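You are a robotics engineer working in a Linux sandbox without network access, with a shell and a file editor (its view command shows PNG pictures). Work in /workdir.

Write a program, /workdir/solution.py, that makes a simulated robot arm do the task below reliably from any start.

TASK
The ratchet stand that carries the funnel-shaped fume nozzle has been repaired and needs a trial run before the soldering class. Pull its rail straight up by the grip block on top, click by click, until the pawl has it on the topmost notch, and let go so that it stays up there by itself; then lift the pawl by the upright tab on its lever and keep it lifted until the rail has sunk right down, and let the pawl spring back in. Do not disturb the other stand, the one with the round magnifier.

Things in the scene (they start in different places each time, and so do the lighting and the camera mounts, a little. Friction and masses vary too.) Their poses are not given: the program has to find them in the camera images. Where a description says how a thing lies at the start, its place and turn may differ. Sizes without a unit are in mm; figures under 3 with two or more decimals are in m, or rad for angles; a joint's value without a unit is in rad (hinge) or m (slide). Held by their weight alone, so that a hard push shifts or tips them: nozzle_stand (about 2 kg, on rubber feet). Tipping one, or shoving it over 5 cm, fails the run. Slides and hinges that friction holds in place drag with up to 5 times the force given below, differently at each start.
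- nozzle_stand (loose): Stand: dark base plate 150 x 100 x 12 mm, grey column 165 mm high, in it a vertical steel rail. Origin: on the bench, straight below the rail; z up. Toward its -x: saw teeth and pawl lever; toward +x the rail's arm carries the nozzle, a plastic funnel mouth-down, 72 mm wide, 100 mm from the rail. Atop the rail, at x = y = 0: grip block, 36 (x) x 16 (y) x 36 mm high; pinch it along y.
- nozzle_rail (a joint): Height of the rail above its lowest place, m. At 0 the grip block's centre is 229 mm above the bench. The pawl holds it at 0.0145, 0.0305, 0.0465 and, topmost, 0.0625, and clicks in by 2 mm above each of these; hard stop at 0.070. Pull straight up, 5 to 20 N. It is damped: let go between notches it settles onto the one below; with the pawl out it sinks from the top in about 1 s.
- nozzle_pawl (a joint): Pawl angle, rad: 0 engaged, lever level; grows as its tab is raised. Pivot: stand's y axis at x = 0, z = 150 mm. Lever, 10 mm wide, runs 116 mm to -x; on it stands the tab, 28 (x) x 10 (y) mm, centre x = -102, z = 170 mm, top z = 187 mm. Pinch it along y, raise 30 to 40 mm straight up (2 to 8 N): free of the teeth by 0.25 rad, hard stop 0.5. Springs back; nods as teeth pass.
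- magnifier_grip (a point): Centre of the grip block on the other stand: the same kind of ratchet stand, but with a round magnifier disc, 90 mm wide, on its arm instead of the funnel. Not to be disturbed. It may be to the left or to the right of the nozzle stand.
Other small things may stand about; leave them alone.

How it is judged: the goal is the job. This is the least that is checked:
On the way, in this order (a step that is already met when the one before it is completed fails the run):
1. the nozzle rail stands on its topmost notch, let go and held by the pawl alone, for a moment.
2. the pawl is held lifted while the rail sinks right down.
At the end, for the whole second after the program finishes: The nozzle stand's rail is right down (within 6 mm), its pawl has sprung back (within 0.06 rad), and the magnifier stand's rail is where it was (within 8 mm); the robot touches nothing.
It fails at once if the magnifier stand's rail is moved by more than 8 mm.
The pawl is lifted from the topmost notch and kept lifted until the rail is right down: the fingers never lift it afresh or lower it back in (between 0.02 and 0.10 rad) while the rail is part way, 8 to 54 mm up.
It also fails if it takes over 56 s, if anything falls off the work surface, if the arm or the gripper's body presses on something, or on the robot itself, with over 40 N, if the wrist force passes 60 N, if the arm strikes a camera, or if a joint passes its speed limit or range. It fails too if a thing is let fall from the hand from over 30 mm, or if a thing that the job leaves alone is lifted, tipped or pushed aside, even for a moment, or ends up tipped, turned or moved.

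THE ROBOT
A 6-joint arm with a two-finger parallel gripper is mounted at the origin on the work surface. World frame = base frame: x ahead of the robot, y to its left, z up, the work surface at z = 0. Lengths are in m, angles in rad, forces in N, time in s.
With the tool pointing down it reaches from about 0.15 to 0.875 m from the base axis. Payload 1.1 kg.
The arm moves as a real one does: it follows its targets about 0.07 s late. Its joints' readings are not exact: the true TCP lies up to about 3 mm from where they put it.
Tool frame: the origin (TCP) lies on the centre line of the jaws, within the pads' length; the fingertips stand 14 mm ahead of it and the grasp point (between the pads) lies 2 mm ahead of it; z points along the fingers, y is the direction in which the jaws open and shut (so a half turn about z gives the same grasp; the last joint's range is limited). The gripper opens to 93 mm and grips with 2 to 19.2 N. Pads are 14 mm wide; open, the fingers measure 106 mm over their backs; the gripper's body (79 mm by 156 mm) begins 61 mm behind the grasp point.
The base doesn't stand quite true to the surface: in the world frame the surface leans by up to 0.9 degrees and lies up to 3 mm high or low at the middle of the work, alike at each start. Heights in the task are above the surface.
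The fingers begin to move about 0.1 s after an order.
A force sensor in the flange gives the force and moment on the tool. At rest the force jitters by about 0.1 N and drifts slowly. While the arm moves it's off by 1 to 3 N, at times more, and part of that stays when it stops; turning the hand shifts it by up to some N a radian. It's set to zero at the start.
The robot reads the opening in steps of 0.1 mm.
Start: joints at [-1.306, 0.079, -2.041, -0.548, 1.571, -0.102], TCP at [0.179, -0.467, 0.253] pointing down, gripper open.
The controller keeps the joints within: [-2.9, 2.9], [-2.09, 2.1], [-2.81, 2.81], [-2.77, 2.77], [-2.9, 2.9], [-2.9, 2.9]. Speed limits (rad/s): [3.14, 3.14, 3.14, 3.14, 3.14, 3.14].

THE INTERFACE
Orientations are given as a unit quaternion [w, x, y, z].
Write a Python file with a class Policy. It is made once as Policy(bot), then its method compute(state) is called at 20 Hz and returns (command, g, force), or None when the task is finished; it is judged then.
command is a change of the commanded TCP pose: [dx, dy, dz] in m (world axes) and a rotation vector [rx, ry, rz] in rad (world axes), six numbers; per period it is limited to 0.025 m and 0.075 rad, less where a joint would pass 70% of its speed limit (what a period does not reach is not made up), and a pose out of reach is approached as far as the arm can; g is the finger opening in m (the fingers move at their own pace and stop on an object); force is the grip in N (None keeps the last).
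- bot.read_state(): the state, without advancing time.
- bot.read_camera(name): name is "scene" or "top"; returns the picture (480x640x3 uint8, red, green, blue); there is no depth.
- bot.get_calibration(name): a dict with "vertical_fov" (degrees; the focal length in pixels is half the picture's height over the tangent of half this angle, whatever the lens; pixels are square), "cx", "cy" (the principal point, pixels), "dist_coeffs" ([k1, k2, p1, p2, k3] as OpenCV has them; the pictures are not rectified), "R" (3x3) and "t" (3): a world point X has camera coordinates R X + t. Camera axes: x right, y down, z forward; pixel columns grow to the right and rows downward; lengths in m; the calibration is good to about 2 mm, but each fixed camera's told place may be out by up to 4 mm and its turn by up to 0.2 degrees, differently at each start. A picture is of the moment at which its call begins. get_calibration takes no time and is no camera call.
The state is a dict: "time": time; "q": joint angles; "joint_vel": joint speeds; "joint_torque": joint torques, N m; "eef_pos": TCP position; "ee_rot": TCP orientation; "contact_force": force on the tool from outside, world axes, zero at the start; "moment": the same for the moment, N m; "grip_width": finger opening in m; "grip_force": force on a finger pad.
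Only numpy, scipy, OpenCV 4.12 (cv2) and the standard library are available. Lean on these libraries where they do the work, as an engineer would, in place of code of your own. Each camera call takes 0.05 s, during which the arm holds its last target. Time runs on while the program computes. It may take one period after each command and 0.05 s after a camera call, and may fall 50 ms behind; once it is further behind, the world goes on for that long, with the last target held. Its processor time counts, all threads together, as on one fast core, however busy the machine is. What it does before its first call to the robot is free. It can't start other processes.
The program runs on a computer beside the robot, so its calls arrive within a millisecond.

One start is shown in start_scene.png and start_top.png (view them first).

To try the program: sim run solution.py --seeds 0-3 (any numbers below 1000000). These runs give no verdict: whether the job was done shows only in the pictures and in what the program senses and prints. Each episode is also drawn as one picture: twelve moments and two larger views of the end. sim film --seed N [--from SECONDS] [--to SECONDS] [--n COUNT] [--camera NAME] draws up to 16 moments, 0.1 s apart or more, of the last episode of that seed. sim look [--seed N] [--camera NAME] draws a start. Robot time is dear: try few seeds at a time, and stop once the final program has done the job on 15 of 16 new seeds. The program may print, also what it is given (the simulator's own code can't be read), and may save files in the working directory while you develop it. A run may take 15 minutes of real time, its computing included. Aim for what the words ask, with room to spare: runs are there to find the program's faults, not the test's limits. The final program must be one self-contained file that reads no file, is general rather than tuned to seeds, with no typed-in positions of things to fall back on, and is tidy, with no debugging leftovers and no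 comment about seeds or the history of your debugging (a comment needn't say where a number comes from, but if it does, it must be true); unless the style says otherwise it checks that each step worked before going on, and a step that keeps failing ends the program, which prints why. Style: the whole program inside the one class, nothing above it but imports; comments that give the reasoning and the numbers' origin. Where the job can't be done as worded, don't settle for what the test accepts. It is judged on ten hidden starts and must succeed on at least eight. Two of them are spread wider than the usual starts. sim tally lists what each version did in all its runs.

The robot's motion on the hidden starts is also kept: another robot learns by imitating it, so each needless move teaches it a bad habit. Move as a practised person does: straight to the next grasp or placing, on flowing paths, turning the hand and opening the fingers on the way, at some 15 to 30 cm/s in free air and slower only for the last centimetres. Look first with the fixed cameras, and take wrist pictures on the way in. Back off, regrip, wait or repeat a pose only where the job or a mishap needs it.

View /workdir/start_scene.png

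View /workdir/start_top.png

```bash
cd /workdir; ls -la; sim --help; sim run --help; sim look --help; sim film --help; nproc; python3 -c "import cv2,scipy,numpy;print(cv2.__version__,scipy.__version__,numpy.__version__)"
```

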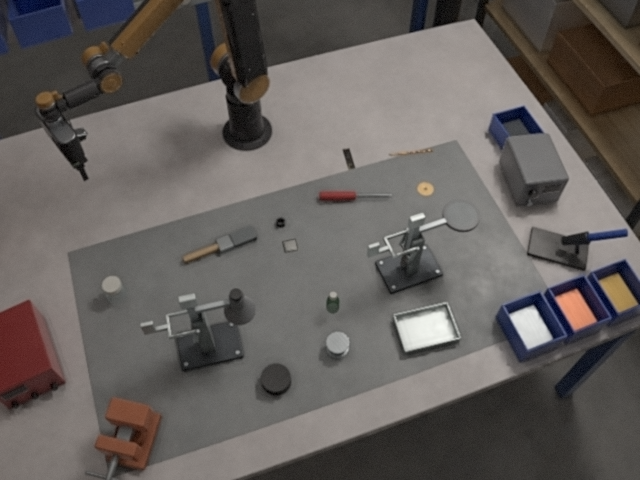

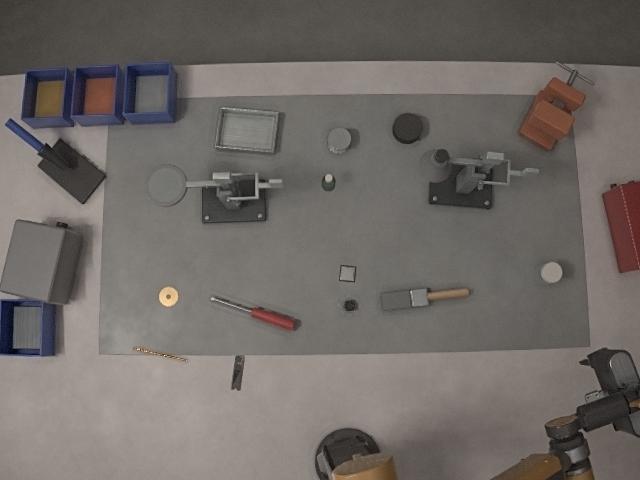

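```text
total 764
drwxr-xr-x  3 agent agent   4096 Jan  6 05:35 .
drwxr-xr-x 23 root  root    4096 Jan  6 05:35 ..
drwxr-xr-x  2 agent agent   4096 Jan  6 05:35 pics
-rw-r--r--  1 agent agent 398702 Jan  1  1970 start_scene.png
-rw-r--r--  1 agent agent 364765 Jan  1  1970 start_top.png
usage: sim [-h] {run,look,film,tally} ...

positional arguments:
  {run,look,film,tally}

options:
  -h, --help            show this help message and exit
usage: sim run [-h] [--seeds SEEDS] [--film] program

positional arguments:
  program

options:
  -h, --help     show this help message and exit
  --seeds SEEDS
  --film
usage: sim look [-h] [--seed SEED] [--camera CAMERA]

options:
  -h, --help       show this help message and exit
  --seed SEED
  --camera CAMERA
usage: sim film [-h] [--seed SEED] [--from START] [--to STOP] [--n N]
                [--camera CAMERA]

options:
  -h, --help       show this help message and exit
  --seed SEED
  --from START
  --to STOP
  --n N
  --camera CAMERA
4
4.12.0 1.16.1 2.3.5
```

```bash
cd /workdir; sim look --seed 1; sim look --seed 2 --camera top; ls -la pics; sim tally
python3 -c "
import cv2
a=cv2.imread('start_scene.png');b=cv2.imread('start_top.png')
f=lambda i,x,y:cv2.resize(i[y:y+120,x:x+150],None,fx=5,fy=5,interpolation=cv2.INTER_CUBIC)
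import numpy as np
cv2.imwrite('z.png',np.vstack([np.hstack([f(a,125,265),f(a,350,185)]),np.hstack([f(b,405,115),f(b,140,130)])]))"
```

View /workdir/z.png

```text
picture: /workdir/pics/look_1.png
picture: /workdir/pics/look_2.png
total 776
drwxr-xr-x 2 agent agent   4096 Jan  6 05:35 .
drwxr-xr-x 3 agent agent   4096 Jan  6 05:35 ..
-rw-r--r-- 1 agent agent 401447 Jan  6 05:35 look_1.png
-rw-r--r-- 1 agent agent 378563 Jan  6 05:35 look_2.png
no runs yet
```

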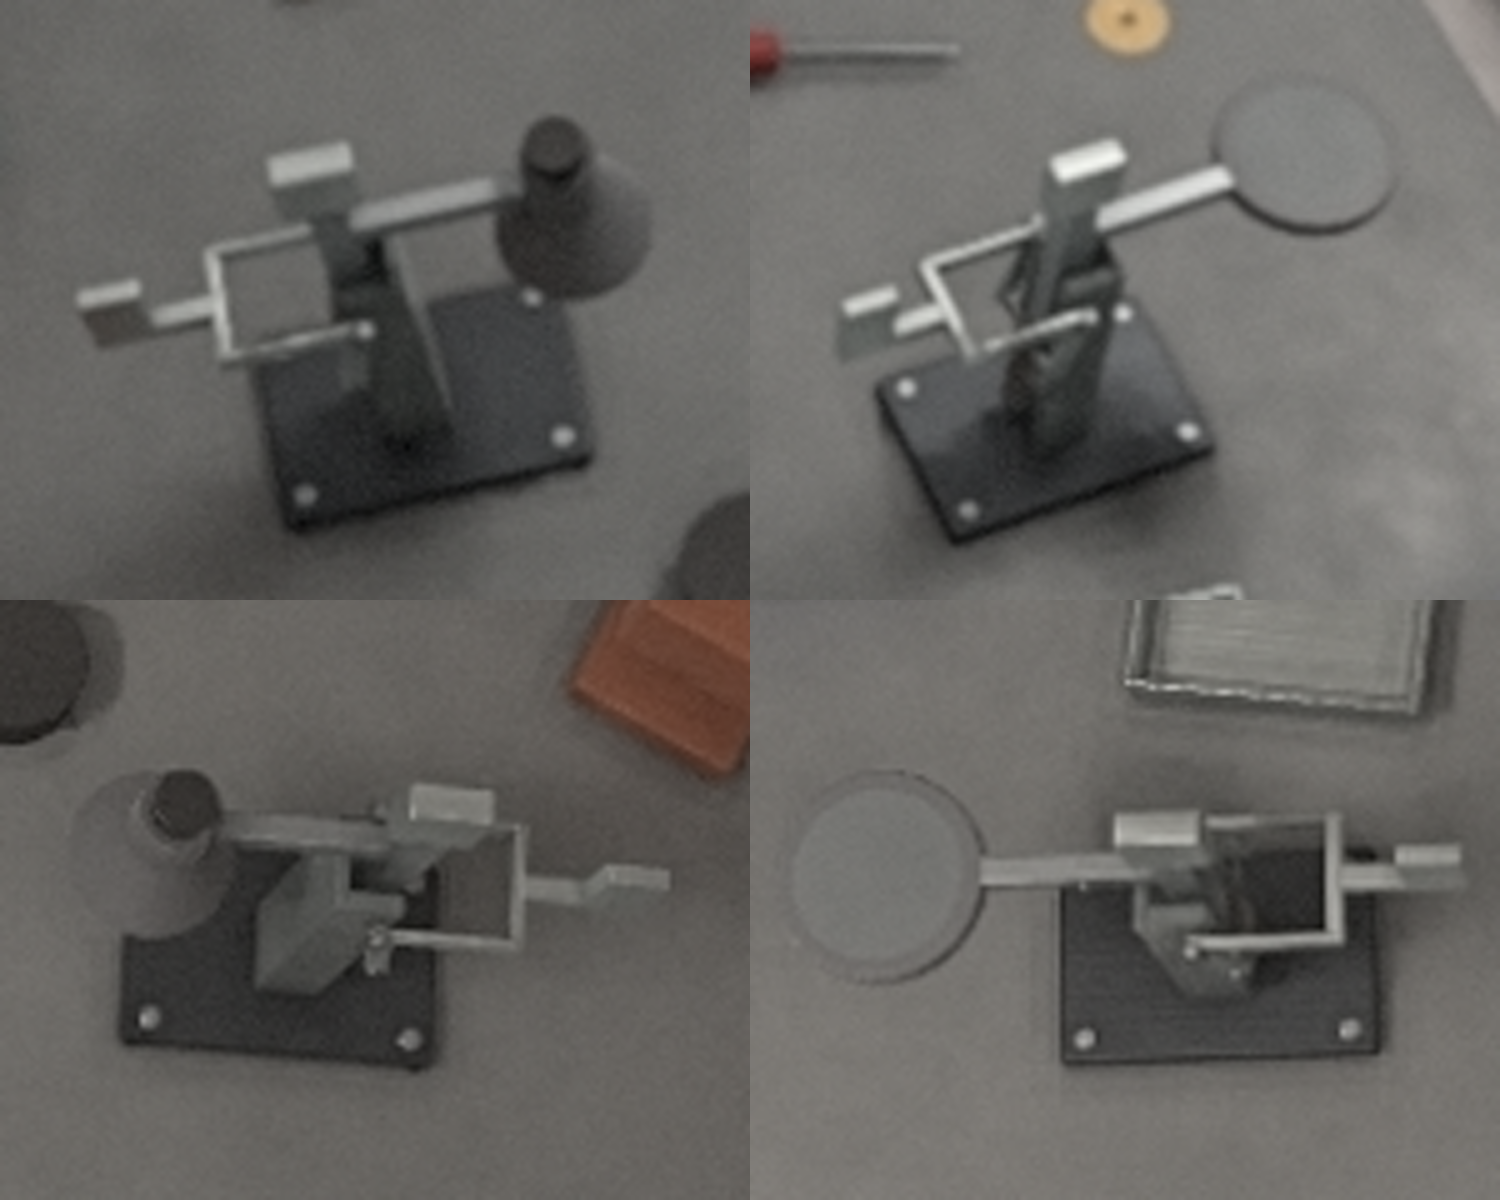

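```bash
cd /workdir; mkdir -p data; cat > grab.py <<'E'
import numpy as np, pickle, time, os
class Policy:
    def __init__(s,bot):
        d={'cal':{n:bot.get_calibration(n) for n in('scene','top')}}
        d['im']={n:[bot.read_camera(n) for _ in range(3)] for n in('scene','top')}
        d['st']=bot.read_state()
        k=len(os.listdir('data'))
        pickle.dump(d,open('data/%03d.pkl'%k,'wb'))
        print(k,d['cal'],d['st'])
    def compute(s,st): return None
E
sim run grab.py --seeds 0-3; ls data pics
```

```bash
cd /workdir; mkdir -p looks; time (for s in $(seq 0 23); do for c in top scene; do sim look --seed $s --camera $c >/dev/null; mv pics/look_$s.png looks/${s}_$c.png; done; done)
python3 -c "
import cv2,numpy as np
for k in (0,1):
  cv2.imwrite('m%d.png'%k,np.vstack([np.hstack([cv2.imread('looks/%d_top.png'%(k*12+r*3+c))[40:400] for c in range(3)]) for r in range(4)]))"
```

```text
seed 0: ran (1.6 s)
  peaks (forces smoothed over 0.04 s; joint_speed as a share of its limit): {'wrist_N': 0.05, 'joint_speed': 0.0}
  printed:
    2 {'scene': {'vertical_fov': 41.21332901590425, 'cx': 320.60653527228305, 'cy': 232.69281619875338, 'dist_coeffs': array([-0.15040249,  0.        ,  0.        ,  0.        ,  0.        ]), 'R': array([[ 0.36906045,  0.92937952,  0.00693425],
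           [ 0.77776376, -0.30475154, -0.54973633],
           [-0.50880047,  0.20827914, -0.83530945]]), 't': array([-0.24619154, -0.27805624,  1.89699588])}, 'top': {'vertical_fov': 43.89103438319194, 'cx': 314.69395724034376, 'cy': 234.73182287487663, 'dist_coeffs': array([-0.16720883,  0.        ,  0.        ,  0.        ,  0.        ]), 'R': array([[-0.00589021, -0.99997268, -0.00446489],
           [-0.98616014,  0.00654855, -0.16566619],
           [ 0.1656909 ,  0.00342729, -0.98617178]]), 't': array([0.05725891, 0.51788095, 1.29364486])}} {'time': 0.3, 'q': array([-1.30628979,  0.07866016, -2.04169702, -0.5476215 ,  1.5707877 ,
           -0.10229991]), 'joint_vel': array([-2.41110660e-04,  1.05604307e-03,  1.55528551e-04, -9.83090247e-04,
           -7.31224526e-04, -9.71638795e-05]), 'joint_torque': array([ 5.77578398e-03, -1.23663327e+01,  8.55294524e+00, -1.62862310e+00,
            2.93879639e-02, -3.41987952e-03]), 'eef_pos': array([ 0.17917537, -0.46614451,  0.2518689 ]), 'ee_rot': array([-6.24578012e-04,  8.24207162e-01, -5.66287572e-01, -7.41752360e-04]), 'contact_force': array([-0.11155604, -0.08061924, -0.1019989 ]), 'moment': array([ 0.00583338,  0.01195174, -0.01472919]), 'grip_force': 0.0, 'grip_width': 0.093126}
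seed 1: ran (1.6 s)
  peaks (forces smoothed over 0.04 s; joint_speed as a share of its limit): {'wrist_N': 0.05, 'joint_speed': 0.0}
  printed:
    0 {'scene': {'vertical_fov': 41.21332901590425, 'cx': 320.60653527228305, 'cy': 232.69281619875338, 'dist_coeffs': array([-0.15040249,  0.        ,  0.        ,  0.        ,  0.        ]), 'R': array([[ 0.3961836 ,  0.91811952,  0.00975244],
           [ 0.75973576, -0.3218369 , -0.56499786],
           [-0.51559687,  0.23125217, -0.82503473]]), 't': array([-0.26791698, -0.26655701,  1.87242707])}, 'top': {'vertical_fov': 43.89103438319194, 'cx': 314.69395724034376, 'cy': 234.73182287487663, 'dist_coeffs': array([-0.16720883,  0.        ,  0.        ,  0.        ,  0.        ]), 'R': array([[-0.01997437, -0.9997564 , -0.00938984],
           [-0.9846723 ,  0.02129886, -0.17310925],
           [ 0.17326707,  0.00578817, -0.98485787]]), 't': array([0.07772526, 0.51588343, 1.31445262])}} {'time': 0.3, 'q': array([-1.30630311,  0.07866411, -2.04169563, -0.54762801,  1.57078935,
           -0.1022887 ]), 'joint_vel': array([-1.37010092e-03,  4.76733155e-04,  1.44092605e-03, -6.71159313e-04,
           -2.94683807e-05, -1.45819004e-04]), 'joint_torque': array([ 2.28187015e-02, -1.23547047e+01,  8.53360590e+00, -1.67987418e+00,
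            5.34286840e-03, -2.07675143e-02]), 'eef_pos': array([ 0.17916993, -0.46614855,  0.25186855]), 'ee_rot': array([-6.23924560e-04,  8.24200218e-01, -5.66297682e-01, -7.39711647e-04]), 'contact_force': array([-0.22070274, -0.24363543,  0.01537652]), 'moment': array([-0.00633598,  0.00581345, -0.01159285]), 'grip_force': 0.0, 'grip_width': 0.093126}
seed 2: ran (1.6 s)
  peaks (forces smoothed over 0.04 s; joint_speed as a share of its limit): {'wrist_N': 0.05, 'joint_speed': 0.0}
  printed:
    1 {'scene': {'vertical_fov': 41.21332901590425, 'cx': 320.60653527228305, 'cy': 232.69281619875338, 'dist_coeffs': array([-0.15040249,  0.        ,  0.        ,  0.        ,  0.        ]), 'R': array([[ 0.36954908,  0.92917491, -0.00821356],
           [ 0.77417626, -0.31276784, -0.55029756],
           [-0.51389162,  0.19700322, -0.83492822]]), 't': array([-0.23689747, -0.29542978,  1.89912997])}, 'top': {'vertical_fov': 43.89103438319194, 'cx': 314.69395724034376, 'cy': 234.73182287487663, 'dist_coeffs': array([-0.16720883,  0.        ,  0.        ,  0.        ,  0.        ]), 'R': array([[ 0.01484371, -0.99968899,  0.02003949],
           [-0.98557773, -0.01800713, -0.16826255],
           [ 0.16857107, -0.01725284, -0.9855385 ]]), 't': array([0.04484331, 0.52215251, 1.31985047])}} {'time': 0.3, 'q': array([-1.30632103,  0.07865419, -2.04169822, -0.54762413,  1.57079159,
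           -0.10229962]), 'joint_vel': array([ 4.47046474e-04,  3.82106518e-05,  8.57383753e-04, -1.11280095e-03,
           -1.07598782e-03, -2.70118724e-04]), 'joint_torque': array([-5.55554183e-03, -1.23540132e+01,  8.52225743e+00, -1.65439900e+00,
            1.38848559e-04, -7.05079778e-03]), 'eef_pos': array([ 0.1791615 , -0.46614988,  0.2518717 ]), 'ee_rot': array([-6.23674315e-04,  8.24198233e-01, -5.66300574e-01, -7.37664958e-04]), 'contact_force': array([ 0.13935986, -0.35748189, -0.03632644]), 'moment': array([-0.01304176, -0.01020272, -0.01641839]), 'grip_force': 0.0, 'grip_width': 0.093126}
seed 3: ran (1.6 s)
  peaks (forces smoothed over 0.04 s; joint_speed as a share of its limit): {'wrist_N': 0.05, 'joint_speed': 0.0}
  printed:
    3 {'scene': {'vertical_fov': 41.21332901590425, 'cx': 320.60653527228305, 'cy': 232.69281619875338, 'dist_coeffs': array([-0.15040249,  0.        ,  0.        ,  0.        ,  0.        ]), 'R': array([[ 3.71972338e-01,  9.28243808e-01,  1.13857387e-04],
           [ 7.74104015e-01, -3.10136671e-01, -5.51886057e-01],
           [-5.12249504e-01,  2.05374485e-01, -8.33919521e-01]]), 't': array([-0.23680545, -0.29568736,  1.90104064])}, 'top': {'vertical_fov': 43.89103438319194, 'cx': 314.69395724034376, 'cy': 234.73182287487663, 'dist_coeffs': array([-0.16720883,  0.        ,  0.        ,  0.        ,  0.        ]), 'R': array([[ 0.02306746, -0.99964603, -0.01325543],
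           [-0.98970611, -0.02096083, -0.14157141],
           [ 0.14124345,  0.01638468, -0.98983929]]), 't': array([0.07143217, 0.49948531, 1.33075265])}} {'time': 0.3, 'q': array([-1.30629893,  0.07865289, -2.04170195, -0.54761888,  1.57079242,
           -0.10230838]), 'joint_vel': array([-0.0009387 ,  0.00056643,  0.00042178, -0.00058762,  0.00050487,
           -0.00100668]), 'joint_torque': array([  0.01945777, -12.37239447,   8.56581218,  -1.66628423,
             0.01328703,   0.01764181]), 'eef_pos': array([ 0.17917132, -0.46614354,  0.25186983]), 'ee_rot': array([-6.26470511e-04,  8.24206967e-01, -5.66287855e-01, -7.40322561e-04]), 'contact_force': array([-0.12254369, -0.00531428, -0.08766224]), 'moment': array([ 0.00368779,  0.00213719, -0.00803281]), 'grip_force': 0.0, 'grip_width': 0.093126}
4 run
data:
000.pkl
001.pkl
002.pkl
003.pkl

pics:
look_1.png
look_2.png
```

```text
mv: cannot stat 'pics/look_0.png': No such file or directory
mv: cannot stat 'pics/look_0.png': No such file or directory
mv: cannot stat 'pics/look_1.png': No such file or directory
mv: cannot stat 'pics/look_2.png': No such file or directory
mv: cannot stat 'pics/look_3.png': No such file or directory
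mv: cannot stat 'pics/look_4.png': No such file or directory
mv: cannot stat 'pics/look_5.png': No such file or directory
mv: cannot stat 'pics/look_6.png': No such file or directory
mv: cannot stat 'pics/look_7.png': No such file or directory
mv: cannot stat 'pics/look_8.png': No such file or directory
mv: cannot stat 'pics/look_9.png': No such file or directory
mv: cannot stat 'pics/look_10.png': No such file or directory
mv: cannot stat 'pics/look_11.png': No such file or directory
mv: cannot stat 'pics/look_12.png': No such file or directory
mv: cannot stat 'pics/look_13.png': No such file or directory
mv: cannot stat 'pics/look_14.png': No such file or directory
mv: cannot stat 'pics/look_15.png': No such file or directory
mv: cannot stat 'pics/look_16.png': No such file or directory
mv: cannot stat 'pics/look_17.png': No such file or directory
mv: cannot stat 'pics/look_18.png': No such file or directory
mv: cannot stat 'pics/look_19.png': No such file or directory
mv: cannot stat 'pics/look_20.png': No such file or directory
mv: cannot stat 'pics/look_21.png': No such file or directory
mv: cannot stat 'pics/look_22.png': No such file or directory
mv: cannot stat 'pics/look_23.png': No such file or directory

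real	0m54.212s
user	0m1.326s
sys	0m0.300s
[ WARN:0@0.009] global loadsave.cpp:275 findDecoder imread_('looks/0_top.png'): can't open/read file: check file path/integrity
Traceback (most recent call last):
  File "<string>", line 4, in <module>
    cv2.imwrite('m%d.png'%k,np.vstack([np.hstack([cv2.imread('looks/%d_top.png'%(k*12+r*3+c))[40:400] for c in range(3)]) for r in range(4)]))
                                                  ~~~~~~~~~~~~~~~~~~~~~~~~~~~~~~~~~~~~~~~~~~~^^^^^^^^
TypeError: 'NoneType' object is not subscriptable
```

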